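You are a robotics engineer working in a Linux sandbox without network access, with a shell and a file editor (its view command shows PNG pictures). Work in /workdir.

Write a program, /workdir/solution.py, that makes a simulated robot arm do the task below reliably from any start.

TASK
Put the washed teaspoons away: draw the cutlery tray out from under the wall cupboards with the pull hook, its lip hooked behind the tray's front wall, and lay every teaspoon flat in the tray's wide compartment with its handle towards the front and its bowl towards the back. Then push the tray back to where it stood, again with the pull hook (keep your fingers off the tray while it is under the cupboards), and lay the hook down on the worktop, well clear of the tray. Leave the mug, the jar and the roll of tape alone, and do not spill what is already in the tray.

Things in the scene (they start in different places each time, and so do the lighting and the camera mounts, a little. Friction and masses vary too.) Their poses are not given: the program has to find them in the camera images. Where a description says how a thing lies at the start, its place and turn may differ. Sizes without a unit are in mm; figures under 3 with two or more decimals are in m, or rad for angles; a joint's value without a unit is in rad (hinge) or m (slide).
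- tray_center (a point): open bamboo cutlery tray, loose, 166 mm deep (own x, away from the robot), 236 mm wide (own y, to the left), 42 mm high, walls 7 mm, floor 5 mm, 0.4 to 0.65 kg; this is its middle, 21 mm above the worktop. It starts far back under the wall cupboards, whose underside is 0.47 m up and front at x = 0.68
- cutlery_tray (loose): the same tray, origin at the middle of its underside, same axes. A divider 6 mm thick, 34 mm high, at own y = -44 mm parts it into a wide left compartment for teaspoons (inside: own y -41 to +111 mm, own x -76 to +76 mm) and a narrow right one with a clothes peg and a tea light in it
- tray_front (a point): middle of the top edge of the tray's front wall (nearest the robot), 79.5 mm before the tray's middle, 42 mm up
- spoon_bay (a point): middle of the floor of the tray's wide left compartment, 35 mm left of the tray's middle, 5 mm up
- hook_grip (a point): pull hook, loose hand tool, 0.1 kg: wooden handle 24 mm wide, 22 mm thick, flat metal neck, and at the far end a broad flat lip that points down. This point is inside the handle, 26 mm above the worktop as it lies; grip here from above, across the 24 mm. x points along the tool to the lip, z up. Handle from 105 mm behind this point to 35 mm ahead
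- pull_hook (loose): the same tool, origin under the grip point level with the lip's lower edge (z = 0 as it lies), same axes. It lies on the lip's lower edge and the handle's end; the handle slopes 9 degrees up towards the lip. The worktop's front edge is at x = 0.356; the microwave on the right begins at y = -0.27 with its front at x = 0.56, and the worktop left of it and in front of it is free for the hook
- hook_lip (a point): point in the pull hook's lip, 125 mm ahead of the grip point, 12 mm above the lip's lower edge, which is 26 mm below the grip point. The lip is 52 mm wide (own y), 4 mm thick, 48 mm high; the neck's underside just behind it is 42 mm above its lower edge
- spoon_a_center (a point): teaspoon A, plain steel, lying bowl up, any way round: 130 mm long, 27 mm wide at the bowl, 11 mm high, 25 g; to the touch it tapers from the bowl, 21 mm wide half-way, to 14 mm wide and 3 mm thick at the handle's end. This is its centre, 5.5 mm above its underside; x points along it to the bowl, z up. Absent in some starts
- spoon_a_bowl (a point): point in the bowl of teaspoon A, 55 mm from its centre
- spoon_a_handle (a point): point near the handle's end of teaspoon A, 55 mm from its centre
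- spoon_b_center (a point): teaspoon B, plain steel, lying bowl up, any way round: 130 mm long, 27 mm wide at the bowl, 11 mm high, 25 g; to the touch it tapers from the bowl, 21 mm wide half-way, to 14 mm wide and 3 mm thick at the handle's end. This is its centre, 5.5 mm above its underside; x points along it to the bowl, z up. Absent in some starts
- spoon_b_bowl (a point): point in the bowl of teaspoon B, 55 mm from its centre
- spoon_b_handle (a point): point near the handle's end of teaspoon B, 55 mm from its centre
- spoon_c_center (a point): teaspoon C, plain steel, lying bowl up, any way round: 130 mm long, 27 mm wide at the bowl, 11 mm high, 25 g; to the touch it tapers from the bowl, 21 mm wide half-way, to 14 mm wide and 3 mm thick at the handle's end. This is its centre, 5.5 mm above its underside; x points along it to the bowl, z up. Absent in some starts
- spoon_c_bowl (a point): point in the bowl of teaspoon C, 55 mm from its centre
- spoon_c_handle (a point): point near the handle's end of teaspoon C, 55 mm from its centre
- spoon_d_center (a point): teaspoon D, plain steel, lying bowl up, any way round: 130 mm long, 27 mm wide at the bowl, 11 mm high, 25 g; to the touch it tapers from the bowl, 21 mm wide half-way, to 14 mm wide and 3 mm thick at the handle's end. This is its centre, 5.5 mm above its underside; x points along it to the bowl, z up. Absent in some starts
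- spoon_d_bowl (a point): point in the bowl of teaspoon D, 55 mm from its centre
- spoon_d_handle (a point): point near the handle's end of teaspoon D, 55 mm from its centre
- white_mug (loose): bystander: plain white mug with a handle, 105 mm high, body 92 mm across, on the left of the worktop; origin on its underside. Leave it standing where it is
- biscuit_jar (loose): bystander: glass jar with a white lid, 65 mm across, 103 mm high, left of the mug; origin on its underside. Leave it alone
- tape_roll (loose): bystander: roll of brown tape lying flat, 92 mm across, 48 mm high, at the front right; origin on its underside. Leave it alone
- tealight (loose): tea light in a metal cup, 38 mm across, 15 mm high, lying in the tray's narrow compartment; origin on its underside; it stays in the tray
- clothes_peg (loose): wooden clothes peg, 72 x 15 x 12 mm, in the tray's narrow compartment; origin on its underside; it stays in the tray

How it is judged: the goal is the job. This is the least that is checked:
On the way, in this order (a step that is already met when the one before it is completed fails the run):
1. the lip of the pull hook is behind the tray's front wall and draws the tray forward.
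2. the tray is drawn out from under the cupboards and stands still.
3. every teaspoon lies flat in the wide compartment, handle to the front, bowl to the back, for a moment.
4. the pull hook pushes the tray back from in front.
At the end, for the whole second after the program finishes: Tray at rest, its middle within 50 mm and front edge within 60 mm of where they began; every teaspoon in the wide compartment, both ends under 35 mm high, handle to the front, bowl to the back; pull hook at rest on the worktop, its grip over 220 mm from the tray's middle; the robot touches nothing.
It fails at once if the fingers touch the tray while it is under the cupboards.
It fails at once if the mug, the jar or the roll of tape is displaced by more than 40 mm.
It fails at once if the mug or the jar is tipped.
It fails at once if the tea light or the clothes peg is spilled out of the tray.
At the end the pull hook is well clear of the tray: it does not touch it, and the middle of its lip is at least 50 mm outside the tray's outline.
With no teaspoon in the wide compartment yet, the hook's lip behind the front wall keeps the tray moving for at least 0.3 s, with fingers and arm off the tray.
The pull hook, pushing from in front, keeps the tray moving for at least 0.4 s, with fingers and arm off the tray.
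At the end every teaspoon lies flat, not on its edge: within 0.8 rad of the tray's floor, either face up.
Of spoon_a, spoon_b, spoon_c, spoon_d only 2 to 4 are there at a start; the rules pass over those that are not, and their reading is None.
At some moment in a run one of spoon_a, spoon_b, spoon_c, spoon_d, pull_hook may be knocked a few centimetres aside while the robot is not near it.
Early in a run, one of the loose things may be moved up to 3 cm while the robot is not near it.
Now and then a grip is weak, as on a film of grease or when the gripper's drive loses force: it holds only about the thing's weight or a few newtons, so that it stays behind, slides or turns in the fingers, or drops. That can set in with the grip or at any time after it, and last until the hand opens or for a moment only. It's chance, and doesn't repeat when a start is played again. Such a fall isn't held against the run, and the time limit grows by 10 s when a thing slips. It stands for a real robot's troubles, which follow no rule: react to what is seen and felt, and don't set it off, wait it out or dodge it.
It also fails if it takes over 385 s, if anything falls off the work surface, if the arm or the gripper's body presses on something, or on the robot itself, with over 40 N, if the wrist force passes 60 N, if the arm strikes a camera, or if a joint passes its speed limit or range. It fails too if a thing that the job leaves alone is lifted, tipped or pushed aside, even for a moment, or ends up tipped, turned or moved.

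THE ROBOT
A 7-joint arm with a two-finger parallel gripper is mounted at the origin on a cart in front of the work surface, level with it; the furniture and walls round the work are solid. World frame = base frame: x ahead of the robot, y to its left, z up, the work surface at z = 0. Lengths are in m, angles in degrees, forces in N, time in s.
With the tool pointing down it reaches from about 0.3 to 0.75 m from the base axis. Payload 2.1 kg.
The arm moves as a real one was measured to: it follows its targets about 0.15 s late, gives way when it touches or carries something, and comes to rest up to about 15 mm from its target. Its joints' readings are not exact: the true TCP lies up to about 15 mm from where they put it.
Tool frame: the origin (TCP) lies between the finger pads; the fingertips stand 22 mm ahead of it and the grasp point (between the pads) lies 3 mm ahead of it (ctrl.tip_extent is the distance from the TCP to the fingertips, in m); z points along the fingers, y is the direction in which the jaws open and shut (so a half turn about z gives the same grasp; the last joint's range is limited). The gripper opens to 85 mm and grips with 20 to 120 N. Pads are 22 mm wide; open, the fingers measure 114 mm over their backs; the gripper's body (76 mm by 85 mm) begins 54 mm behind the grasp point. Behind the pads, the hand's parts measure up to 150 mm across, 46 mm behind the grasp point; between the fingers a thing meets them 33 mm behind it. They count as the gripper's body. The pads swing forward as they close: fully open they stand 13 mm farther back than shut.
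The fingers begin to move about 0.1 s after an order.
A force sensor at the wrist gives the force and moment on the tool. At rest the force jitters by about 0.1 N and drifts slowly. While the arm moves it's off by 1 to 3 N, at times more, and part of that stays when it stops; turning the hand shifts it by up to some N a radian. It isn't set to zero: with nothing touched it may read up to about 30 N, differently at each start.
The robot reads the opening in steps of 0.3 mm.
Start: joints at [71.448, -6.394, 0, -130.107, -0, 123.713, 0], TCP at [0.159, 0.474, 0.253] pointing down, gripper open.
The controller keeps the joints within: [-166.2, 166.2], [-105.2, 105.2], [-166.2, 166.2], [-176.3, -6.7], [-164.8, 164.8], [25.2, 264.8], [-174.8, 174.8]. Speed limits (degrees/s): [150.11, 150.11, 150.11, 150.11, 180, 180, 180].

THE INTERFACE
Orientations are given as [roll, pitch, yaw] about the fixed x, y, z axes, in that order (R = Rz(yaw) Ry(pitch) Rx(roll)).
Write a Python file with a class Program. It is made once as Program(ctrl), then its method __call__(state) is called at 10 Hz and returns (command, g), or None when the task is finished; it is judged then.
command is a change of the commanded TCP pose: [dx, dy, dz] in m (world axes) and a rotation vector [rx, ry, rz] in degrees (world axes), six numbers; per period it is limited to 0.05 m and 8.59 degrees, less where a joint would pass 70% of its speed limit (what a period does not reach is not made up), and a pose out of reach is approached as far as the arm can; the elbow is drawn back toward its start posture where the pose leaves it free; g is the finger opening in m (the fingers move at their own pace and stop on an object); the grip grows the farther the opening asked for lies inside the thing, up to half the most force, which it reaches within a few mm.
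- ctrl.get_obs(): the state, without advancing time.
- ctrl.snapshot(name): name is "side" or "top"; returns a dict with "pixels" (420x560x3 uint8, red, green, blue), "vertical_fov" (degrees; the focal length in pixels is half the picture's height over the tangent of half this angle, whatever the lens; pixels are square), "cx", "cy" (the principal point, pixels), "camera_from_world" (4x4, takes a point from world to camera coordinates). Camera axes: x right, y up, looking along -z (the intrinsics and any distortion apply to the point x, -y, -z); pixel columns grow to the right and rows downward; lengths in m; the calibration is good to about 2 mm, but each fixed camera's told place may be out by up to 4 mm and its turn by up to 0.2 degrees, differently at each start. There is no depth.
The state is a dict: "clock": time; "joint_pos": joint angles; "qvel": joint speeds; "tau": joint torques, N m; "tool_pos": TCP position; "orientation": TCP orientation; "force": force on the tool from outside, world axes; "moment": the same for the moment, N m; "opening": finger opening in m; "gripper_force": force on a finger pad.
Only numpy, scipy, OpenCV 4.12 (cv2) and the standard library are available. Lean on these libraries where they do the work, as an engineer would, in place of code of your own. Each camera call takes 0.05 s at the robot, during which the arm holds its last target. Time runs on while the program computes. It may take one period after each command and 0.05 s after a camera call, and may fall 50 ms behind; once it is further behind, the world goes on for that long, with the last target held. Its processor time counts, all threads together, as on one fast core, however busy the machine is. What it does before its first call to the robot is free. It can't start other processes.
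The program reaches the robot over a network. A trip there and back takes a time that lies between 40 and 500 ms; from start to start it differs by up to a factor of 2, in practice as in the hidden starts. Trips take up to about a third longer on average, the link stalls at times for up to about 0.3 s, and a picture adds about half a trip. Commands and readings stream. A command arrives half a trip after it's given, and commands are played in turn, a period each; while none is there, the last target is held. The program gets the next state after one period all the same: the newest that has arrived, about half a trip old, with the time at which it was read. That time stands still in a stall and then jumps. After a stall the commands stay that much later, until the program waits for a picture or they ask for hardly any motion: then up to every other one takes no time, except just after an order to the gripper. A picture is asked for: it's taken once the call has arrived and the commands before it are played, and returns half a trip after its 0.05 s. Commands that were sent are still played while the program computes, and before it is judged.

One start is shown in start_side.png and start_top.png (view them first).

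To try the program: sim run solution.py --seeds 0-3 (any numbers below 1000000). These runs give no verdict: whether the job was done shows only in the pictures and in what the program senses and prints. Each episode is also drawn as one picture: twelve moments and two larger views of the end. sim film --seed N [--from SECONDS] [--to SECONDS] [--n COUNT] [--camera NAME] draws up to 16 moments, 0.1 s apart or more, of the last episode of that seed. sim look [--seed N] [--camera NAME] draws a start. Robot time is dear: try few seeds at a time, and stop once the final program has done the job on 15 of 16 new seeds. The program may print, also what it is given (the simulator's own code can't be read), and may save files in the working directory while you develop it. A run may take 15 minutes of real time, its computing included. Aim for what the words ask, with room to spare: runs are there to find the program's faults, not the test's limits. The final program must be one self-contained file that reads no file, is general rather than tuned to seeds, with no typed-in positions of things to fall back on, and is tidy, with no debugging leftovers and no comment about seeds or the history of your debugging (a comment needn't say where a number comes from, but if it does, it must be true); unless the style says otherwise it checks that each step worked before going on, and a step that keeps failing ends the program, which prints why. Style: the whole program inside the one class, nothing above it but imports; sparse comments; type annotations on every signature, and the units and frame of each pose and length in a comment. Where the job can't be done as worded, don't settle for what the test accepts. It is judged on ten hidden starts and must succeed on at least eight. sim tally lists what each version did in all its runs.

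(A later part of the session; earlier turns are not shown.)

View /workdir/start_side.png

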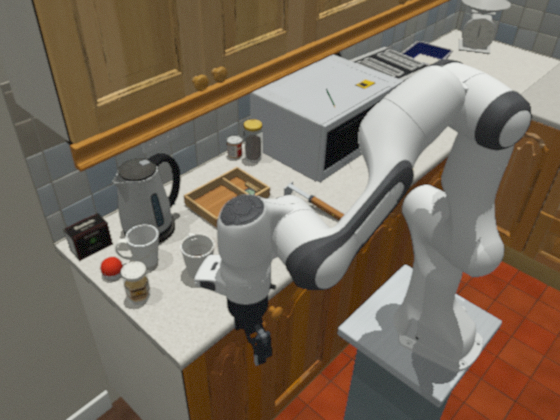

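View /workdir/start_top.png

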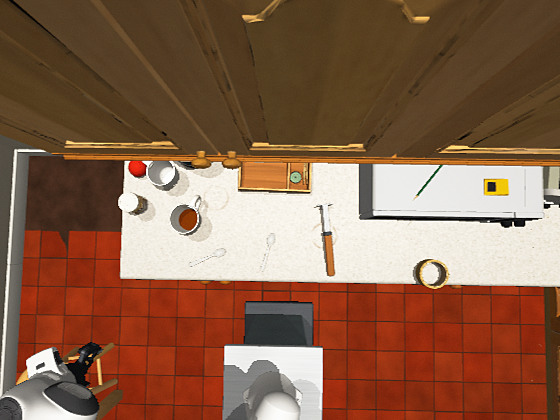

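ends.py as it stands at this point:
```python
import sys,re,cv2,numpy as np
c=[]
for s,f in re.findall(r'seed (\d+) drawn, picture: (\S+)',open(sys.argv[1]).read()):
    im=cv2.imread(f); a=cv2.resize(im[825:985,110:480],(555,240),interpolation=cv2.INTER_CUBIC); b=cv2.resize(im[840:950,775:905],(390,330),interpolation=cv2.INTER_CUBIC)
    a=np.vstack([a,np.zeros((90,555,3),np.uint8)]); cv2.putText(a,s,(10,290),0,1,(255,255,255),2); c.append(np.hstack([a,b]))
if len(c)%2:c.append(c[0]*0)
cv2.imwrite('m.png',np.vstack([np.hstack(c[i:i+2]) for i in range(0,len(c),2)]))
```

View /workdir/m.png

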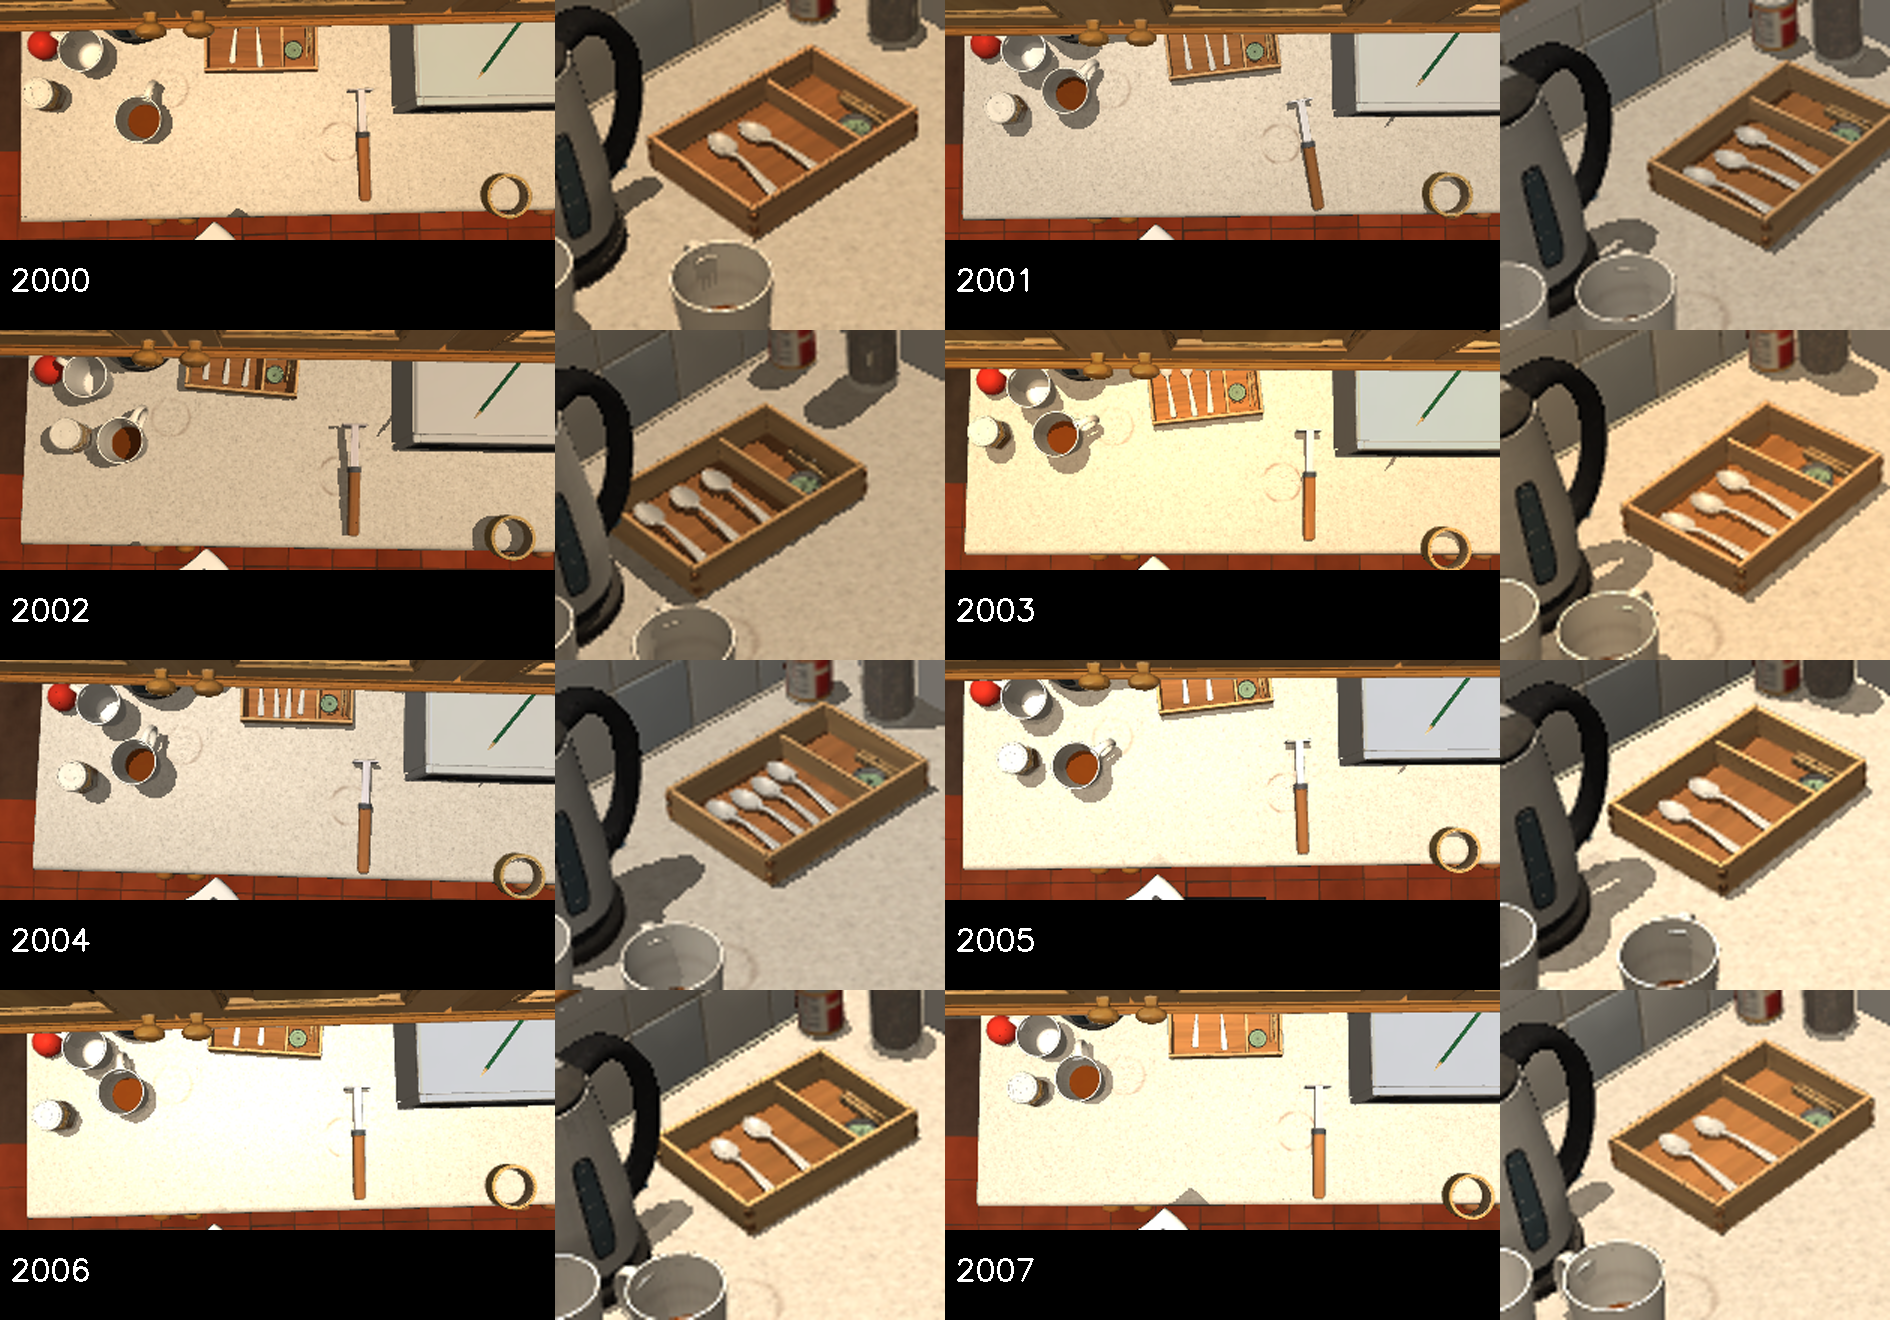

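```bash
cd /workdir && (sim run solution.py --seeds 2008-2011; sim run solution.py --seeds 2012-2015) > v4.txt; grep -v -e drawn -e printed: -e 's  laying' v4.txt | sed 's/peaks (.*): {/{/'; python3 ends.py v4.txt; sim tally | tail -30
```

```bash
cd /workdir && sed -n 420,760p solution.py
```

```bash
cd /workdir && sed -n '760,$p' solution.py
```

```text
seed 2008: ran (187.13 s, 9.47 s of it while the program computed)
  {'wrist_N': 18.15, 'joint_speed': 0.5}
     18.7 s  moving a teaspoon on the worktop
     40.4 s  drawing the tray out
    149.8 s  3 of 3 teaspoons seen in the wide compartment, none elsewhere
    149.8 s  pushing the tray back
    185.3 s  done: tray 2 mm from where it stood, hook clear, mug, jar and tape seen within 0 mm of their places
seed 2009: ran (227.27 s, 9.33 s of it while the program computed)
  {'wrist_N': 16.99, 'joint_speed': 0.47}
     18.3 s  moving a teaspoon on the worktop
     41.8 s  drawing the tray out
     51.6 s  mishap: it slipped from the fingers
     57.1 s  drawing the tray out
    190.0 s  4 of 4 teaspoons seen in the wide compartment, none elsewhere
    190.0 s  pushing the tray back
    225.7 s  done: tray 2 mm from where it stood, hook clear, mug, jar and tape seen within 0 mm of their places
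seed 2010: ran (154.26 s, 10.0 s of it while the program computed)
  {'wrist_N': 11.42, 'joint_speed': 0.47}
     18.2 s  drawing the tray out
     75.7 s  sliding a teaspoon into the open
    117.6 s  2 of 2 teaspoons seen in the wide compartment, none elsewhere
    117.6 s  pushing the tray back
    152.8 s  done: tray 9 mm from where it stood, hook clear, mug, jar and tape seen within 0 mm of their places
seed 2011: ran (253.82 s, 9.8 s of it while the program computed)
  {'wrist_N': 17.29, 'joint_speed': 0.48}
     18.5 s  moving a teaspoon on the worktop
     39.8 s  drawing the tray out
    182.2 s  4 of 4 teaspoons seen in the wide compartment, none elsewhere
    182.2 s  pushing the tray back
    190.8 s  mishap: the thing in the fingers is not as wide as it should be
    197.2 s  pushing the tray back
    208.6 s  mishap: it slipped from the fingers
    214.6 s  pushing the tray back
    252.2 s  done: tray 7 mm from where it stood, hook clear, mug, jar and tape seen within 0 mm of their places
4 run
seed 2012: ran (228.05 s, 10.0 s of it while the program computed)
  {'wrist_N': 16.46, 'joint_speed': 0.51}
     18.2 s  moving a teaspoon on the worktop
     39.6 s  drawing the tray out
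     99.0 s  sliding a teaspoon into the open
    190.2 s  4 of 4 teaspoons seen in the wide compartment, none elsewhere
    190.2 s  pushing the tray back
    226.5 s  done: tray 0 mm from where it stood, hook clear, mug, jar and tape seen within 0 mm of their places
seed 2013: ran (225.86 s, 8.62 s of it while the program computed)
  {'wrist_N': 16.72, 'joint_speed': 0.47}
     18.0 s  moving a teaspoon on the worktop
     38.8 s  drawing the tray out
     47.9 s  mishap: the fingers closed on nothing
     53.9 s  drawing the tray out
    189.5 s  4 of 4 teaspoons seen in the wide compartment, none elsewhere
    189.5 s  pushing the tray back
    224.3 s  done: tray 7 mm from where it stood, hook clear, mug, jar and tape seen within 3 mm of their places
seed 2014: ran (264.76 s, 16.52 s of it while the program computed)
  {'wrist_N': 14.76, 'joint_speed': 0.52}
     17.3 s  moving a teaspoon on the worktop
     39.9 s  drawing the tray out
    147.2 s  sliding a teaspoon into the open
    164.9 s  sliding a teaspoon into the open
    182.5 s  sliding a teaspoon into the open
    226.1 s  4 of 4 teaspoons seen in the wide compartment, none elsewhere
    226.1 s  pushing the tray back
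    263.3 s  done: tray 2 mm from where it stood, hook clear, mug, jar and tape seen within 3 mm of their places
seed 2015: ran (204.76 s, 10.39 s of it while the program computed)
  {'wrist_N': 14.86, 'joint_speed': 0.58}
     18.4 s  moving a teaspoon on the worktop
     38.5 s  moving a teaspoon on the worktop
     59.8 s  drawing the tray out
    167.6 s  3 of 3 teaspoons seen in the wide compartment, none elsewhere
    167.6 s  pushing the tray back
    203.2 s  done: tray 1 mm from where it stood, hook clear, mug, jar and tape seen within 0 mm of their places
4 run
versions 1-3: 8 runs
version 4, dev.py: 1 runs, on seeds 0; peak wrist force 16 N, highest fall 2 mm, largest shift of a thing to be left alone 11 mm
version 5, dev.py: 4 runs, on seeds 1,4,12,16; peak wrist force 17 N, highest fall 2 mm, largest shift of a thing to be left alone 14 mm
version 6, dev.py: 8 runs, on seeds 15,20,23,29,33,42,77,106; peak wrist force 20 N, highest fall 2 mm, largest shift of a thing to be left alone 225 mm
version 7, dev.py: 4 runs, on seeds 36,77,98,114; peak wrist force 19 N, highest fall 3 mm, largest shift of a thing to be left alone 48 mm
version 8, dev.py: 4 runs, on seeds 3,6,13,28; peak wrist force 27 N, highest fall 58 mm, largest shift of a thing to be left alone 485 mm
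version 9, dev.py: 4 runs, on seeds 6-7,19,22; peak wrist force 19 N, highest fall 77 mm, largest shift of a thing to be left alone 160 mm
version 10, dev.py: 3 runs, on seeds 14,22,98; peak wrist force 20 N, highest fall 2 mm, largest shift of a thing to be left alone 29 mm
version 11, dev.py: 1 runs, on seeds 6; peak wrist force 30 N, highest fall 59 mm, largest shift of a thing to be left alone 3 mm
version 12, solution.py: 16 runs, on seeds 1000-1015; peak wrist force 22 N, highest fall 13 mm, largest shift of a thing to be left alone 191 mm
version 13, dev.py: 2 runs, on seeds 1010,1013; peak wrist force 14 N, highest fall 29 mm, largest shift of a thing to be left alone 191 mm
version 14, dev.py: 2 runs, on seeds 1010,1013; peak wrist force 14 N, highest fall 2 mm, largest shift of a thing to be left alone 4 mm
version 15, solution.py as it stands: 16 runs, on seeds 2000-2015; peak wrist force 19 N, highest fall 3 mm, largest shift of a thing to be left alone 12 mm
```

```text
        self.hand = np.array(hand, float)
        x, y = self.hand[:2] / np.linalg.norm(self.hand[:2])
        trim = self.trim + self.rising * np.array([-0.006 * x, -0.006 * y, 0, -0.014 * y, 0.014 * x, 0])
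        turn = Rotation.from_rotvec(trim[3:]) * self.attitude(hand)
        tip = self.hand[:3] + trim[:3] - self.jacobian @ self.offsets
        tcp = tip - turn.apply([0, 0, self.ctrl.tip_extent])
        shift, spin = tcp - self.sent_tcp, (turn * self.sent_turn.inv()).as_rotvec()
        shift *= 0.045 / max(np.linalg.norm(shift), 0.045)
        spin *= 0.145 / max(np.linalg.norm(spin), 0.145)
        self.sent_tcp, self.sent_turn = self.sent_tcp + shift, Rotation.from_rotvec(spin) * self.sent_turn
        yield np.r_[shift, np.degrees(spin)], self.jaws
        if self.width is not None and self.state["opening"] < self.width - self.slack:
            self.width = None
            raise self.Mishap("it slipped from the fingers")

    def correct(self, axes: ArrayLike = 1) -> None:
        limit = np.repeat([0.03, 0.08], 3)  # m, rad
        self.trim = np.clip(self.trim + 0.12 * self.error() * axes, -limit, limit)

    def wait(self, periods: int) -> Steps:
        for _ in range(periods):
            yield from self.tick(self.hand)

    def move(self, *hands: ArrayLike, speed: float = 0.25, steer: ArrayLike = 0, limit: float = 22) -> Steps:
        """Passes through the hands at a speed in m/s, trimming the axes to steer, up to a force in N."""
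        way = np.array([self.hand, *hands], float)
        legs = np.diff(way, axis=0)
        periods = 10 * np.max([np.linalg.norm(legs[:, :3], axis=1) / speed,
                               np.abs(legs[:, 3]) / 1.2 + np.abs(legs[:, 4]) / 0.7], axis=0)
        knots = np.r_[0, np.cumsum(periods + 1e-6)]
        path = interpolate.make_interp_spline(knots, way, k=1)(np.arange(-2, knots[-1] + 4).clip(0, knots[-1]))
        path = ndimage.convolve1d(path, np.array([1, 2, 3, 4, 3, 2, 1]) / 16, axis=0, mode="nearest")
        for hand in path:
            if np.any(steer):
                self.correct(steer)
            elif np.linalg.norm(hand[:2] - self.hand[:2]) > 0.005:
                self.trim *= 0.85
            yield from self.tick(hand)
            if np.linalg.norm(self.state["force"] - self.free_force) > limit:
                self.hand[:3] = self.tip
                raise self.Mishap("the hand ran into something")

    def settle(self, tolerance: float = 0.002, periods: int = 20) -> Steps:
        """Trims the target until the hand is within the tolerance, m, or the periods are up."""
        yield from self.wait(4)
        for _ in range(periods):
            if np.linalg.norm(self.error() * [1, 1, 0.6, 0.06, 0.06, 0.06]) < tolerance:
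                break
            self.correct()
            yield from self.tick(self.hand)
        self.free_force = self.state["force"]
        if np.linalg.norm(self.error()[:3]) > 0.012:
            raise self.Mishap("the arm did not reach its target")

    def lower(self, z: float, step: float = 0.0015) -> Steps:
        """Sinks by a step (m) a period until the fingertips are at z (m, world); True if they touch first."""
        forces = [self.state["force"][2]]
        while self.tip[2] > z + 0.001 and len(forces) < 150:
            hand = self.hand.copy()
            hand[2] -= step if hand[2] > z + step else 0.0005
            self.correct([1, 1, 0, 1, 1, 1])
            yield from self.tick(hand)
            forces.append(self.state["force"][2])
            if min(forces[-2:]) - np.median(forces[-20:]) > 2.5 or forces[-1] - self.free_force[2] > 7:
                self.hand[2] = self.tip[2]
                return True
        self.hand[2] = max(self.hand[2], z - 0.002)
        return False

    @staticmethod
    def setback(opening: float) -> float:
        # m, tool z: how far the fingertips stand back at an opening in m
        return 0.057 - np.sqrt(0.057 ** 2 - max(opening / 2 - 0.006, 0) ** 2)

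    def set_jaws(self, opening: float) -> Steps:
        # opening: m
        self.jaws = opening
        readings = []
        for _ in range(30):
            yield from self.tick(self.hand)
            readings.append((self.state["clock"], self.state["opening"]))
            elapsed, moved = np.ptp(readings[-3:], axis=0)
            if len(readings) >= 8 and elapsed > 0.12 and moved < 0.0005:
                break

    def find_fingertips(self, snap: dict) -> np.ndarray | None:
        """How far (m, world x, y) the shut fingers, two dark prongs beside light pads, are from their estimate."""
        y, z = np.mgrid[-0.02:0.0201:0.001, -0.036:0.001:0.002].reshape(2, -1)  # m, tool, from the tips
        face = self.tip + self.turn.apply(np.c_[np.full_like(y, -0.011 * np.sign(self.hand[4])), y, z])
        shifts = np.mgrid[-0.026:0.0261:0.001, -0.026:0.0261:0.001].reshape(2, -1).T
        seen = self.sample(snap, snap["bright"], face + self.at_height(shifts, 0.0)[:, None])
        shade = -np.log(np.clip(seen - np.percentile(seen[::20], 5), 0, 0.35) + 0.08)
        scores = []
        for side in (-1, 1):
            lane, behind = np.abs(side * y - 0.0105) < 0.003, z < -0.013
            scores += [shade @ self.contrast(lane & behind, beside) for beside in
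                       (lane & ~behind, behind & (np.abs(side * y - 0.004) < 0.0025), behind & (side * y > 0.0145))]
        score = np.mean(scores, axis=0) + np.min(scores, axis=0)
        return shifts[score.argmax()] if score.max() > 0.7 else None

    def calibrate(self) -> Steps:
        """Shows the fingertips to the camera left, ahead and right."""
        self.jaws = 0.0
        sightings = 0
        for x, y, pitch in self.SHOW:
            yield from self.move((x, y, 0.11, np.pi / 2, pitch))
            yield from self.wait(5)
            snap = self.picture()
            self.sense(self.ctrl.get_obs())
            miss = self.find_fingertips(snap)
            if miss is not None:
                ray = self.tip - np.linalg.inv(snap["camera_from_world"])[:3, 3]
                self.learn(self.jacobian[:2] - np.outer(ray[:2] / ray[2], self.jacobian[2]), miss, 0.0015)
                sightings += 1
        if not sightings:
            raise self.Failure("the fingertips are not to be seen")

    def look(self, side: int = 1, expected_spoons: int = 0) -> Steps:
        """Backs out of the camera's way, to the left (1) or the right (-1), and surveys."""
        x, y, z = self.LOOKOUT
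        yield from self.move(*self.way_up(self.hand, self.TRAVEL_Z), (x, side * y, z, 0, 0), limit=np.inf)
        yield from self.wait(2)
        self.survey(expected_spoons)
        yield from self.wait(1)
        self.free_force = self.state["force"]
        if np.abs(self.error() / np.repeat([0.015, 0.07], 3)).max() > 1:
            self.resync()

    def resync(self) -> None:
        """Takes the resting arm's pose for the controller's target."""
        self.sent_tcp, self.sent_turn = self.state["tool_pos"], self.turn  # m, world; world from tool
        self.trim = np.zeros(6)

    # ---- planning ----

    def way_up(self, hand: ArrayLike, z: float) -> list[np.ndarray]:
        """Hands from above the given one up to z (m, world), keeping the wrist off the cupboards."""
        low, high = np.array(hand, float), np.array(hand, float)
        low[2], high[2] = max(hand[2], 0.07), max(hand[2], z)
        high[0] = min(hand[0], self.PELMET[0] - 0.1 - 0.36 * np.sin(hand[4]) * np.cos(hand[3]))
        return [low, high]

    def route(self, goal: np.ndarray, load: tuple | None) -> np.ndarray:
        """Hands to above the goal. A load (own x from and to, m) goes low if it can, and round the mug."""
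        def way(z: float) -> np.ndarray:
            up, down = self.way_up(self.hand, z), self.way_up(goal, z)[::-1]
            between = np.linspace(up[-1], down[0], 5)[1:-1]
            if load == self.SPOON_LOAD and abs(goal[1] - self.hand[1]) > 0.12:
                between[:, 0] = between[:, 0].clip(max=0.45)
            return np.vstack([up, between, down])

        if load is not None:
            low = way(0.085)
            for hand in np.linspace(low[:-1], low[1:], 4, endpoint=False).reshape(-1, 5):
                pose = np.r_[hand[:2], hand[3] - self.grip[3]]
                if self.fixed_gap(np.vstack([self.outline(pose, load - self.grip[0], 0.03) + [0, 0, hand[2]],
                                             self.hand_points(hand, 0.024)])) < 0.02:
                    break
            else:
                return low
        return way(self.TRAVEL_Z)

    def hand_at(self, pose: ArrayLike, grip: np.ndarray, lift: float = 0.0) -> np.ndarray:
        """The hand that holds a thing at a pose, lifted by so many m, with joint 7 nearest its middle."""
        tip = self.to_world(pose, grip[:3]) + [0, 0, lift]
        bearing = np.arctan2(tip[1], tip[0])
        return np.r_[tip, bearing + self.wrap(pose[2] + grip[3] - bearing), grip[4]]

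    @staticmethod
    def twist(hand: np.ndarray) -> float:
        # rad: roughly the angle of joint 7
        return np.arctan2(hand[1], hand[0]) - hand[3]

    def hand_points(self, hand: np.ndarray, opening: float) -> np.ndarray:
        """Points (m, world) round fingers, knuckles, body and wrist, and between the jaws, at an opening in m."""
        half, knuckle = opening / 2, 0.064 + 0.13 * opening
        rings = [(0.011, half + 0.008, 0), (0.011, half + 0.015, 0.025), (0.018, half + 0.028, 0.045),
                 (0.018, knuckle, 0.065), (0.018, knuckle, 0.095), (0.038, 0.03, 0.073), (0.033, 0.033, 0.173),
                 (0.035, 0.035, 0.36)]
        tool = [(i * x, j * y, -z) for x, y, z in rings for i in (-1, 0, 1) for j in (-1, 1)]
        tool += [(x, y, 0) for x in (-0.011, 0.011) for y in np.linspace(-half, half, 15)]
        tool += [(0.038, 0, -0.073), (-0.038, 0, -0.073),
                 (0.082, 0.04, -0.173), (0.064, 0.064, -0.173), (0.04, 0.082, -0.173)]
        return hand[:3] + self.attitude(hand).apply(tool)

    def fixed_gap(self, points: np.ndarray) -> float:
        """Least distance, m, from world points to what must not be touched."""
        x, y, top = self.MICROWAVE
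        gaps = [np.maximum(self.box_distance(points[:, :2] - [x + 0.3, y - 0.3], (0.3, 0.3)), points[:, 2] - top)]
        gaps += [np.maximum(np.linalg.norm(points[:, :2] - [x, y], axis=1) - radius, points[:, 2] - top)
                 for x, y, radius, top in self.bystanders.values()]
        gaps.append(np.maximum(self.PELMET[0] - 0.01 - points[:, 0], self.PELMET[1] - 0.1 - points[:, 2]))
        return np.min(gaps)

    def loose_gap(self, points: np.ndarray, trays: ArrayLike, hook: np.ndarray | None, spoons: list) -> float:
        """Least distance, m, from world points to the tray, hook and teaspoons at the given poses."""
        boxes = [(tray, 0, self.TRAY) for tray in trays]  # pose; m, own: middle x; half x, half y, height
        for spoon in spoons:
            boxes += [(spoon, 0, (0.065, 0.008, 0.011)), (spoon, 0.03, (0.035, 0.012, 0.011))]
        if hook is not None:
            boxes += [(hook, 0.01, (0.115, 0.012, 0.045)), (hook, self.LIP, (0.003, 0.026, 0.048))]
        return min((np.maximum(self.box_distance(self.to_own(pose, points) - [x, 0], size),
                               points[:, 2] - size[2]).min() for pose, x, size in boxes), default=1.0)

    def wall_gap(self, points: np.ndarray) -> float:
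        """Least distance, m, from world points to the tray, leaving out its wide compartment."""
        depth, right, left, _ = self.BAY
        own = self.to_own(self.tray, points)
        bay = self.box_distance(own - [0, (right + left) / 2], (depth, (left - right) / 2))
        return np.max([self.box_distance(own, self.TRAY), -bay, points[:, 2] - self.TRAY[2]], axis=0).min()

    def outline(self, pose: ArrayLike, xs: tuple, half_width: float) -> np.ndarray:
        """World points (m) on the worktop round a rectangle given in m in the frame of the pose."""
        corners = np.array([(xs[0], -half_width), (xs[1], -half_width), (xs[1], half_width), (xs[0], half_width)])
        own = np.linspace(corners, np.roll(corners, 1, axis=0), 14).reshape(-1, 2)
        return self.to_world(pose, self.at_height(own, 0.0))

    def others(self, spoon: np.ndarray) -> list[np.ndarray]:
        return [other for other in self.spoons if other is not spoon]

    @staticmethod
    def spoon_width(along: float) -> float:
        # m: opening on a teaspoon gripped at its own x, m
        return np.interp(along, [-0.03, 0.03], [0.014, 0.0225])

    def suits_tray(self, grip: ArrayLike) -> bool:
        """Whether joint 7 and the pelmet let a teaspoon so gripped be laid in the tray."""
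        wrist_x = self.tray[0] + grip[0] + 0.36 * np.sin(grip[4])  # m, world
        return not grip[3] and wrist_x < self.PELMET[0] - 0.06

    def plan_spoon_grip(self, spoon: np.ndarray) -> tuple[float, np.ndarray, np.ndarray, float]:
        """Cost, the pose into which the closing jaws will slide the teaspoon, grip, and opening in m."""
        options = []
        for flip, along, pitch, across, skew, play in product(
                (0, np.pi), (0.005, -0.005, 0.015, 0.028, -0.015, -0.025, -0.035), (0, 0.2, -0.2),
                (0, 0.012, -0.012, 0.024, -0.024), (0, 0.3, -0.3, 0.6, -0.6), (0.016, 0.009, 0.004)):
            opening = self.spoon_width(along) / np.cos(skew) + 2 * (abs(across) + 0.011 * abs(np.tan(skew)) + play)
            cost = (0.025 * (not self.suits_tray((along, 0, 0, flip, pitch)))
                    + 0.2 * abs(along - 0.005) + 0.05 * abs(pitch) + 0.3 * abs(across)
                    + 0.015 * abs(skew) + 120 * (0.016 - play) ** 2)
            if opening < 0.0855:
                options.append((cost, flip, along, pitch, across, skew, opening))
        best = (np.inf,)
        for cost, flip, along, pitch, across, skew, opening in sorted(options):
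            if cost >= best[0]:
                break
            pivot = np.r_[self.to_world(spoon, (along, 0)), spoon[2] + skew]
            pose = np.r_[self.to_world(pivot, (-along, across)), pivot[2]]
            grip = np.array([along, 0, 0.011 * abs(np.sin(pitch)), flip, pitch])
            hand = self.hand_at(pose, grip)
            if abs(self.twist(hand)) > self.TWIST:
                continue
            points, body = self.hand_points(hand, opening), self.outline(pose, self.SPOON_LOAD, 0.012)
            cost += 3 * max(0.016 - self.fixed_gap(points), 0)
            gap = self.loose_gap(points, [], self.hook, self.others(spoon))
            cost += 1.5 * max(0.007 - gap, 0) + 5 * max(-gap, 0)
            gap = self.wall_gap(points)
            cost += 3 * max(0.007 - gap, 0) + 0.1 * (gap < 0.002)
            if across or skew:
                cost += 3 * max(0.012 - self.fixed_gap(body), 0)
                cost += 1.5 * max(0.003 - self.loose_gap(body, [self.tray], self.hook, self.others(spoon)), 0)
            if cost < best[0]:
                best = cost, pose, grip, opening
        return best

    def plan_drag(self, spoon: np.ndarray) -> tuple[np.ndarray, np.ndarray]:
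        """The hand that presses shut fingertips on a hemmed-in teaspoon, and a shift (m, world) into the open."""
        def room(points: np.ndarray, enough: float) -> float:
            # m, world
            return (2 * min(self.fixed_gap(points), enough)
                    + min(self.loose_gap(points, [self.tray], self.hook, self.others(spoon)), enough))

        spots = (0.035, 0), (0, 0), (-0.045, 0), (0.05, 0), (0.055, 0.007), (0.055, -0.007)  # m, own
        hands = [self.hand_at(spoon, np.array([*spot, 0.008, yaw, pitch])) for spot, yaw, pitch
                 in product(spots, np.radians(np.arange(0, 360, 20)), (0, -0.35, 0.35))]
        hand = max((hand for hand in hands if abs(self.twist(hand)) < 2),
                   key=lambda hand: room(self.hand_points(hand, 0), 0.018) - 0.02 * abs(hand[4]))
        body = self.outline(spoon, self.SPOON_LOAD, 0.012)

        def merit(shift: np.ndarray) -> float:
            x, y, _ = (body + shift).T
            return (room(body + shift, 0.06) + room(body + shift / 3, 0.06)
                    + 5 * min(x.min() - self.EDGE_X, self.EDGE_Y - y.max(), 0.03))

        return hand, max((0.07 * np.array([np.cos(a), np.sin(a), 0]) for a in np.arange(0, 6.28, 0.26)), key=merit)

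    def plan_hook_grip(self) -> tuple[np.ndarray, float]:
        """Grip and opening in m."""
        def merit(plan: tuple[np.ndarray, float]) -> float:
            grip, opening = plan
            points = self.hand_points(self.hand_at(self.hook, grip), opening)
            return (3 * min(self.fixed_gap(points), 0.012) - 0.2 * abs(grip[0]) + 0.1 * opening + 0.08 * grip[4]
                    + min(self.loose_gap(points - [0, 0, grip[2]], [self.tray], None, self.spoons), 0.006))

        return max(((np.array([along + 0.004, 0, 0.009, 0, pitch]), opening) for along, pitch, opening
                    in product((0, 0.012, -0.012, -0.025), (-0.2, -0.3), (0.06, 0.044))), key=merit)

    @staticmethod
    def tray_path(start: np.ndarray, goal: ArrayLike, crab: float) -> np.ndarray:
        """Poses from start towards goal on a curve gentle enough for the lip to steer the tray, crabbing by rad."""
        run = goal[0] - start[0]
        headings = start[2] + crab + np.array([0, np.clip(goal[2] - start[2], -2 * abs(run), 2 * abs(run))])
        drift = start[1] + run * np.tan(headings.mean())
        y = drift + np.clip(goal[1] - drift, -0.5 * run ** 2, 0.5 * run ** 2)
        curve = interpolate.CubicHermiteSpline([0, 1], [start[1], y], run * np.tan(headings))
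        share = np.linspace(0, 1, 9)
        return np.c_[start[0] + run * share, curve(share), np.arctan(curve(share, 1) / run) - crab]

    def plan_slide(self, goals: list, end_cost: Callable) -> np.ndarray:
        """The tray's path towards one of the goal poses that keeps best clear of the mug and its handle."""
        def cost(option: tuple[np.ndarray, float]) -> float:
            path, crab = option
            points = np.vstack([self.outline(pose, (-self.TRAY[0], self.TRAY[0]), self.TRAY[1]) for pose in path[1:]])
            from_mug = np.linalg.norm(points[:, :2] - self.bystanders["mug"][:2], axis=1).min()
            return (end_cost(path[-1]) + 0.06 * crab + 0.03 * np.abs(np.diff(path[:, 2])).sum()
                    - 5 * min(self.fixed_gap(points), 0.02) - min(from_mug, 0.095))

        return min(((self.tray_path(self.tray, goal, crab), crab)
                    for goal, crab in product(goals, (0, 0.12, 0.26))), key=cost)[0]

    def plan_pull(self) -> np.ndarray:
        x = min(self.OUT_X, self.tray[0] - 0.02)  # m, world
        goals = [(x - 0.08 * abs(yaw), y, yaw)
                 for y, yaw in product(np.arange(-0.07, 0.09, 0.01), np.arange(-0.1, 0.16, 0.05))]
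        return self.plan_slide(goals, lambda end: 0.3 * abs(end[1] - 0.02) + 0.03 * abs(end[2]))

    def plan_push(self, home: np.ndarray) -> np.ndarray:
        goals = [home + [0, y, yaw] for y, yaw in product((0, -0.008, -0.016), (0, 0.05))]
        return self.plan_slide(goals, lambda end: 1.5 * abs(end[1] - home[1]) + 0.2 * abs(end[2] - home[2]))

    def plan_spoon_rest(self, spoon: np.ndarray, grip: np.ndarray, trays: ArrayLike) -> np.ndarray:
        """A free pose on the worktop from which the teaspoon can be taken straight to the tray."""
        def merit(pose: np.ndarray) -> float:
            hand = self.hand_at(pose, grip)
            if max(abs(self.twist(hand)), abs(self.twist(self.hand_at(pose, np.zeros(5))))) > 2.4:
                return -np.inf
            body, points = self.outline(pose, self.SPOON_LOAD, 0.012)[::3], self.hand_points(hand, 0.05)
            points = np.vstack([body, points[points[:, 2] < 0.03], points[points[:, 2] > 0.06]])
            return (2 * min(self.fixed_gap(points), 0.035) + 2 * min(body[:, 0].min() - self.EDGE_X, 0.04)
                    + min(self.loose_gap(points, trays, self.hook, self.others(spoon)), 0.03)
                    - 0.006 * (abs(pose[1] - self.tray[1]) < 0.12)  # where the hook will pass
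```

```text
                    - 0.006 * (abs(pose[1] - self.tray[1]) < 0.12)  # where the hook will pass
                    - 0.015 * np.linalg.norm(pose[:2] - spoon[:2]) - 0.001 * abs(self.wrap(pose[2] - spoon[2])))

        return max(map(np.array, product((0.415, 0.45, 0.485), np.arange(-0.36, 0.43, 0.04),
                                         np.radians([-90, -45, 0, 45, 90]))), key=merit)

    def plan_hook_rest(self, shun: np.ndarray | None) -> np.ndarray:
        """A free pose for the hook, off the pose to shun and by choice between the tray and the microwave."""
        def detour(pose: tuple) -> float:
            return 0.008 * abs(pose[2]) + 0.1 * abs(pose[0] - 0.49) + 0.01 * abs(pose[1] + 0.18)

        poses = product((0.42, 0.45, 0.475, 0.49), np.arange(-0.35, 0.1, 0.015), (-1.4, -0.9, -0.15, 0, 0.15, 0.9, 1.4))
        best, best_cost = None, np.inf
        for pose in sorted(poses, key=detour):
            if detour(pose) >= best_cost:
                break
            body = np.vstack([self.outline(pose, self.HOOK_LOAD, 0.012), self.outline(pose, (self.LIP,) * 2, 0.026)])
            from_tray = self.loose_gap(body, [self.tray], None, [])
            cost = (detour(pose) + 2 * max(0.025 - from_tray, 0) + 3 * max(self.EDGE_X + 0.012 - body[:, 0].min(), 0)
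                    + (0.15 if self.is_out() else 2) * max(0.08 - from_tray, 0))
            if cost < best_cost:
                points = np.vstack([body, self.hand_points(self.hand_at(pose, self.grip), 0.06)])
                cost += 2 * max(0.03 - self.fixed_gap(points), 0)
                cost += max(0.03 - self.loose_gap(points, [], shun, self.spoons), 0)
            if cost < best_cost:
                best, best_cost = pose, cost
        return np.array(best)

    def is_over_tray(self, pose: np.ndarray) -> bool:
        return self.box_distance(self.to_own(self.tray, pose), self.TRAY) < 0

    def is_out(self) -> bool:
        corners = self.outline(self.tray, (-self.TRAY[0], self.TRAY[0]), self.TRAY[1])
        return corners[:, 0].max() < self.CUPBOARD[0] - 0.004

    def hook_is_clear(self, lip_gap: float, grip_distance: float) -> bool:
        """Whether the lip is so far (m) outside the tray's outline and the grip so far from its middle."""
        if self.hook is None:
            return False
        lip = self.to_own(self.tray, self.to_world(self.hook, (self.LIP, 0)))
        return (self.box_distance(lip, self.TRAY) > lip_gap
                and np.linalg.norm(self.hook[:2] - self.tray[:2]) > grip_distance)

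    def is_stowed(self, spoon: np.ndarray) -> bool:
        depth, right, left, _ = self.BAY
        x, y = self.to_own(self.tray, self.to_world(spoon, [(-0.065, 0), (0.065, 0)])).T
        return bool(-depth < x.min() and x.max() < depth + 0.003 and right < y.min() and y.max() < left
                    and abs(self.wrap(spoon[2] - self.tray[2])) < 0.35)

    def plan_slot(self, spoon: np.ndarray) -> np.ndarray:
        """The rightmost pose in the wide compartment where the least other steel is seen."""
        def crowding(y: float) -> float:
            strip = np.stack(np.mgrid[-0.066:0.067:0.003, y - 0.012:y + 0.0121:0.003], -1)  # m, tray's own
            strip = self.to_world(self.tray, self.at_height(strip, 0.01))
            other = self.spoon_distance(self.to_own(spoon, strip)) > 0.003
            return max((self.sample(self.snap, self.snap["grey"], strip) * other).mean(), 0.06)

        _, right, left, _ = self.BAY
        count = max(self.spoon_count, len(self.spoons), 2)
        spread = min(0.02 * count - 0.015, 0.043)
        slot = min((right + left) / 2 + np.linspace(-spread, spread, count), key=crowding)  # m, tray's own y
        return np.r_[self.to_world(self.tray, (0.001, slot)), self.tray[2]]

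    # ---- the job ----

    def approach(self, hand: np.ndarray, z: float, load: tuple | None = None) -> Steps:
        """Travels to the hand's place, but at height z (m, world), and settles there."""
        above = np.r_[hand[:2], z, hand[3:]]
        yield from self.move(*self.route(above, load))
        yield from self.settle(0.005, 6)
        yield from self.move(above, speed=0.08, steer=[1, 1, 0, 1, 1, 1])
        yield from self.settle(0.0025, 20)

    def pick(self, pose: np.ndarray, grip: np.ndarray, opening: float, width: float, slack: float) -> Steps:
        """Feels for the ground beside a thing, grips it and lifts it; opening, width and slack in m."""
        hand = self.hand_at(pose, grip)
        in_tray = self.is_over_tray(hand)
        ground = self.BAY[3] * in_tray  # m, world z
        touch_z = ground + 0.011 * abs(np.sin(hand[4])) - self.setback(opening)
        doubt = np.sqrt(self.jacobian[2] @ self.covariance @ self.jacobian[2])  # m, world z
        hover = 0.055 if in_tray or self.wall_gap(self.hand_points(hand, opening)) < 0.01 else 0.016 + 2 * doubt
        self.jaws = opening
        yield from self.approach(hand, touch_z + hover)
        if not (yield from self.lower(touch_z - 0.02)):
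            raise self.Mishap("no ground under the fingers")
        yield from self.wait(2)
        if abs(touch_z - self.tip[2]) < 0.003 + 3 * doubt:
            self.learn(self.jacobian[2:], np.array([touch_z - self.tip[2]]), 0.001)
        hand[2] = self.tip[2] - touch_z + ground + grip[2] + 0.0015
        yield from self.move(hand, speed=0.05, limit=40)
        yield from self.set_jaws(0.0)
        self.grip = np.r_[self.to_own(pose, self.tip)[0], 0, self.tip[2] - ground, grip[3:]]
        if self.state["opening"] < 0.005:
            self.misses.append(pose)
            raise self.Mishap("the fingers closed on nothing")
        if abs(self.state["opening"] - width) > (0.013 if self.mishaps_in_a_row else 0.003):
            raise self.Mishap("the thing in the fingers is not as wide as it should be")
        self.width, self.slack = self.state["opening"], slack
        yield from self.move(self.hand + [0, 0, 0.04, 0, 0], speed=0.08, limit=40)
        yield from self.wait(3)
        if self.free_force[2] - self.state["force"][2] > 4:
            self.misses.append(pose)
            raise self.Mishap("the thing in the fingers is caught or too heavy")

    def release(self, room: float) -> Steps:
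        """Opens the jaws by so many m and lifts them clear."""
        self.width = None
        yield from self.set_jaws(min(self.state["opening"] + room, 0.085))
        yield from self.move(self.way_up(self.hand, 0)[0], speed=0.1, limit=np.inf)

    def lay(self, pose: np.ndarray, load: tuple, hover: float, z: float, room: float) -> Steps:
        """Brings the thing held to a pose at height `hover`, sinks it to z (both m, world) and lets go."""
        hand = self.hand_at(pose, self.grip)
        yield from self.approach(hand, hand[2] + hover, load)
        yield from self.lower(hand[2] + z, 0.002)
        yield from self.release(room)

    def attempt(self, what: str, steps: Steps) -> Steps:
        """Runs the steps, puts down what is held after a mishap, and looks at the result."""
        self.say(what)
        try:
            yield from steps
            self.mishaps_in_a_row = 0
        except self.Mishap as mishap:
            self.say(f"mishap: {mishap}")
            self.width = None
            self.mishaps_in_a_row += 1
            yield from self.wait(5)
            if self.jaws == 0 and self.state["opening"] > 0.003:
                yield from self.lower(self.grip[2], 0.002)
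            yield from self.release(0.014 if self.jaws == 0 else 0)
        yield from self.look((-1) ** self.mishaps_in_a_row)

    def take_hook(self) -> Steps:
        if self.hook is None:
            raise self.Mishap("the hook is not to be seen")
        yield from self.pick(self.hook, *self.plan_hook_grip(), width=0.0235, slack=0.004)
        self.hook_yaw /= 2  # should it drop, it lies between this yaw and the tray's

    def lay_hook_down(self, shun: np.ndarray | None = None) -> Steps:
        rest = self.plan_hook_rest(shun)
        self.hook_yaw = rest[2]
        yield from self.lay(rest, self.HOOK_LOAD, hover=0.025, z=-0.002, room=0.03)

    def move_hook_clear(self) -> Steps:
        yield from self.take_hook()
        yield from self.lay_hook_down(shun=self.hook)

    def hook_hand(self, tray: np.ndarray, x: float, z: float) -> np.ndarray:
        """The hand that holds the lip at the tray's own x with its lower edge at world z, both in m."""
        pose = np.r_[self.to_world(tray, (x - self.LIP, 0)), tray[2]]
        # rad: nose down near the robot, so that the handle's end passes over the teaspoons
        dip = np.interp(pose[0], [0.38, 0.58], [0.1, 0.02])
        return self.hand_at(pose, self.grip, z + dip * (self.LIP - self.grip[0])) + [0, 0, 0, 0, dip]

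    def slide_tray(self, path: np.ndarray, x: float, z: float) -> Steps:
        """Leads the lip along the tray's path, at the tray's own x and at world z, both in m."""
        yield from self.move(*(self.hook_hand(pose, x, z) for pose in path), speed=0.05, steer=[0, 0.5, 1, 1, 1, 0.3])
        yield from self.wait(3)

    def pull(self, path: np.ndarray) -> Steps:
        yield from self.take_hook()
        wall, low, high = 0.002 - self.BAY[0], 0.016, 0.07  # m: tray's own x, world z, world z
        hand = self.hook_hand(path[0], wall + 0.022, low)
        yield from self.approach(hand, hand[2] - low + high, self.HOOK_LOAD)
        if (yield from self.lower(hand[2], 0.0025)) and self.tip[2] > hand[2] + 0.012:
            self.say("the lip did not get down behind the wall")
        else:
            yield from self.slide_tray(path, wall, low)
            tray = self.find_tray(self.picture())
            if tray is None or np.linalg.norm(tray[:2] - path[-1, :2]) > 0.03:
                raise self.Mishap("the tray did not follow the hook")
            self.tray = tray
            yield from self.move(*(self.hook_hand(path[-1], wall + 0.02, z) for z in (low, high)), speed=0.06)
        yield from self.lay_hook_down()

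    def push(self, path: np.ndarray) -> Steps:
        yield from self.take_hook()
        wall, low = -0.009 - self.TRAY[0], 0.01  # m: tray's own x, world z
        hand = self.hook_hand(path[0], wall - 0.011, low)
        yield from self.approach(hand, hand[2] + 0.05, self.HOOK_LOAD)
        if (yield from self.lower(hand[2], 0.0025)) and self.tip[2] > hand[2] + 0.012:
            self.say("the lip did not get down in front of the wall")
        else:
            yield from self.slide_tray(path, wall, low)
            yield from self.move(self.hook_hand(path[-1], wall - 0.04, low + 0.005), speed=0.08)
            self.tray = path[-1]
        yield from self.lay_hook_down()

    def take_spoon(self, plan: tuple) -> Steps:
        _, pose, grip, opening = plan
        yield from self.pick(pose, grip, opening, width=self.spoon_width(grip[0]), slack=0.005)

    def shift_spoon(self, spoon: np.ndarray, plan: tuple, trays: ArrayLike) -> Steps:
        rest = self.plan_spoon_rest(spoon, plan[2], trays)
        yield from self.take_spoon(plan)
        yield from self.lay(rest, self.SPOON_LOAD, hover=0.02, z=0.001, room=0.02)

    def stow_spoon(self, spoon: np.ndarray, plan: tuple) -> Steps:
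        yield from self.take_spoon(plan)
        yield from self.lay(self.plan_slot(spoon), self.SPOON_LOAD, hover=0.052, z=self.BAY[3] + 0.007, room=0.009)
        self.spoons_laid += not self.is_over_tray(spoon)

    def drag_spoon(self, spoon: np.ndarray) -> Steps:
        hand, shift = self.plan_drag(spoon)
        self.jaws = 0.0
        self.misses.append(spoon)
        yield from self.approach(hand, 0.03)
        yield from self.lower(-0.01)
        for _ in range(35):
            lift = np.clip(0.00012 * (self.state["force"][2] - self.free_force[2] - 5), -0.001, 0.001)
            yield from self.tick(self.hand + [*shift[:2] / 35, lift, 0, 0])
        yield from self.move(self.way_up(self.hand, 0)[0], speed=0.1, limit=np.inf)

    def handle_spoon(self, spoon: np.ndarray, plan: tuple, trays: ArrayLike) -> Steps:
        """One attempt to get a teaspoon nearer to its place, keeping it clear of these poses of the tray."""
        cost, _, grip, _ = plan
        overhung = self.fixed_gap(self.outline(spoon, self.SPOON_LOAD, 0.006)) < 0.002
        stubborn = sum(np.linalg.norm(spoon[:2] - miss[:2]) < 0.03 for miss in self.misses) >= 2
        hemmed_in = (cost > 0.06 or overhung or stubborn) and not self.is_over_tray(spoon)
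        if hemmed_in and self.loose_gap(self.outline(spoon, self.SPOON_LOAD, 0.012), [], self.hook, []) < 0.015:
            yield from self.attempt("moving the hook away from a teaspoon", self.move_hook_clear())
        elif hemmed_in:
            yield from self.attempt("sliding a teaspoon into the open", self.drag_spoon(spoon))
        elif self.is_out() and self.suits_tray(grip):
            yield from self.attempt("laying a teaspoon in the tray", self.stow_spoon(spoon, plan))
        else:
            yield from self.attempt("moving a teaspoon on the worktop", self.shift_spoon(spoon, plan, trays))

    def draw_tray_out(self) -> Steps:
        for _ in range(9):
            if self.is_out():
                return
            path = self.plan_pull()
            for spoon in self.spoons:
                fingers = self.outline(spoon, (-0.01, 0.01), 0.036)
                room = np.vstack([self.outline(spoon, self.SPOON_LOAD, 0.012), fingers])
                if self.loose_gap(room, path, None, []) < 0.014 and not self.is_over_tray(spoon):
                    yield from self.handle_spoon(spoon, self.plan_spoon_grip(spoon), path[::4])
                    break
            else:
                yield from self.attempt("drawing the tray out", self.pull(path))
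        raise self.Failure("the tray did not come out from under the cupboards")

    def clear_hook(self, lip_gap: float, grip_distance: float) -> Steps:
        # m, as in hook_is_clear
        for _ in range(4):
            if self.hook_is_clear(lip_gap, grip_distance):
                return
            yield from self.attempt("moving the hook clear of the tray", self.move_hook_clear())
        raise self.Failure("the hook could not be laid down clear of the tray")

    def fill_tray(self) -> Steps:
        searches = 0
        for _ in range(14):
            yield from self.draw_tray_out()
            yield from self.clear_hook(0.015, 0.0)
            expected = max(self.spoon_count, 2)
            plans = [(spoon, self.plan_spoon_grip(spoon)) for spoon in self.spoons if not self.is_stowed(spoon)]
            if plans:
                # The easiest first, but one that lies badly in the tray before it gets neighbours.
                spoon, plan = min(plans, key=lambda pair: pair[1][0] - 0.1 * self.is_over_tray(pair[0]))
                yield from self.handle_spoon(spoon, plan, [self.tray])
            elif len(self.spoons) >= expected or searches >= 2 and self.spoons_laid >= expected:
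                self.say(f"{len(self.spoons)} of {expected} teaspoons seen in the wide compartment, none elsewhere")
                return
            elif searches < 4:
                searches += 1
                if searches == 3:
                    yield from self.attempt("looking under the hook for a teaspoon", self.move_hook_clear())
                yield from self.look((-1) ** searches, expected)
            else:
                raise self.Failure("a teaspoon is missing")
        raise self.Failure("not every teaspoon would lie in the tray")

    def push_tray_back(self, home: np.ndarray) -> Steps:
        for _ in range(5):
            yield from self.attempt("pushing the tray back", self.push(self.plan_push(home)))
            if home[0] - self.tray[0] < 0.02:
                break
        if np.linalg.norm(home[:2] - self.tray[:2]) > 0.045:
            raise self.Failure("the tray did not go back to its place")

    def run(self) -> Steps:
        self.resync()
        self.hand = np.r_[self.tip, np.radians(self.state["orientation"][2]), 0]
        self.free_force = self.state["force"]  # N, world: the reading with nothing touched
        self.survey()
        home, bystanders = self.tray, self.bystanders
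        yield from self.calibrate()
        yield from self.look()
        yield from self.fill_tray()
        yield from self.push_tray_back(home)
        yield from self.clear_hook(0.06, 0.235)
        moved = max(np.hypot(*np.subtract(self.bystanders[name], bystanders[name])[:2])
                    for name in ("mug", "jar", "tape"))
        self.say(f"done: tray {1000 * np.linalg.norm(self.tray[:2] - home[:2]):.0f} mm from where it stood, "
                 f"hook clear, mug, jar and tape seen within {1000 * moved:.0f} mm of their places")
```

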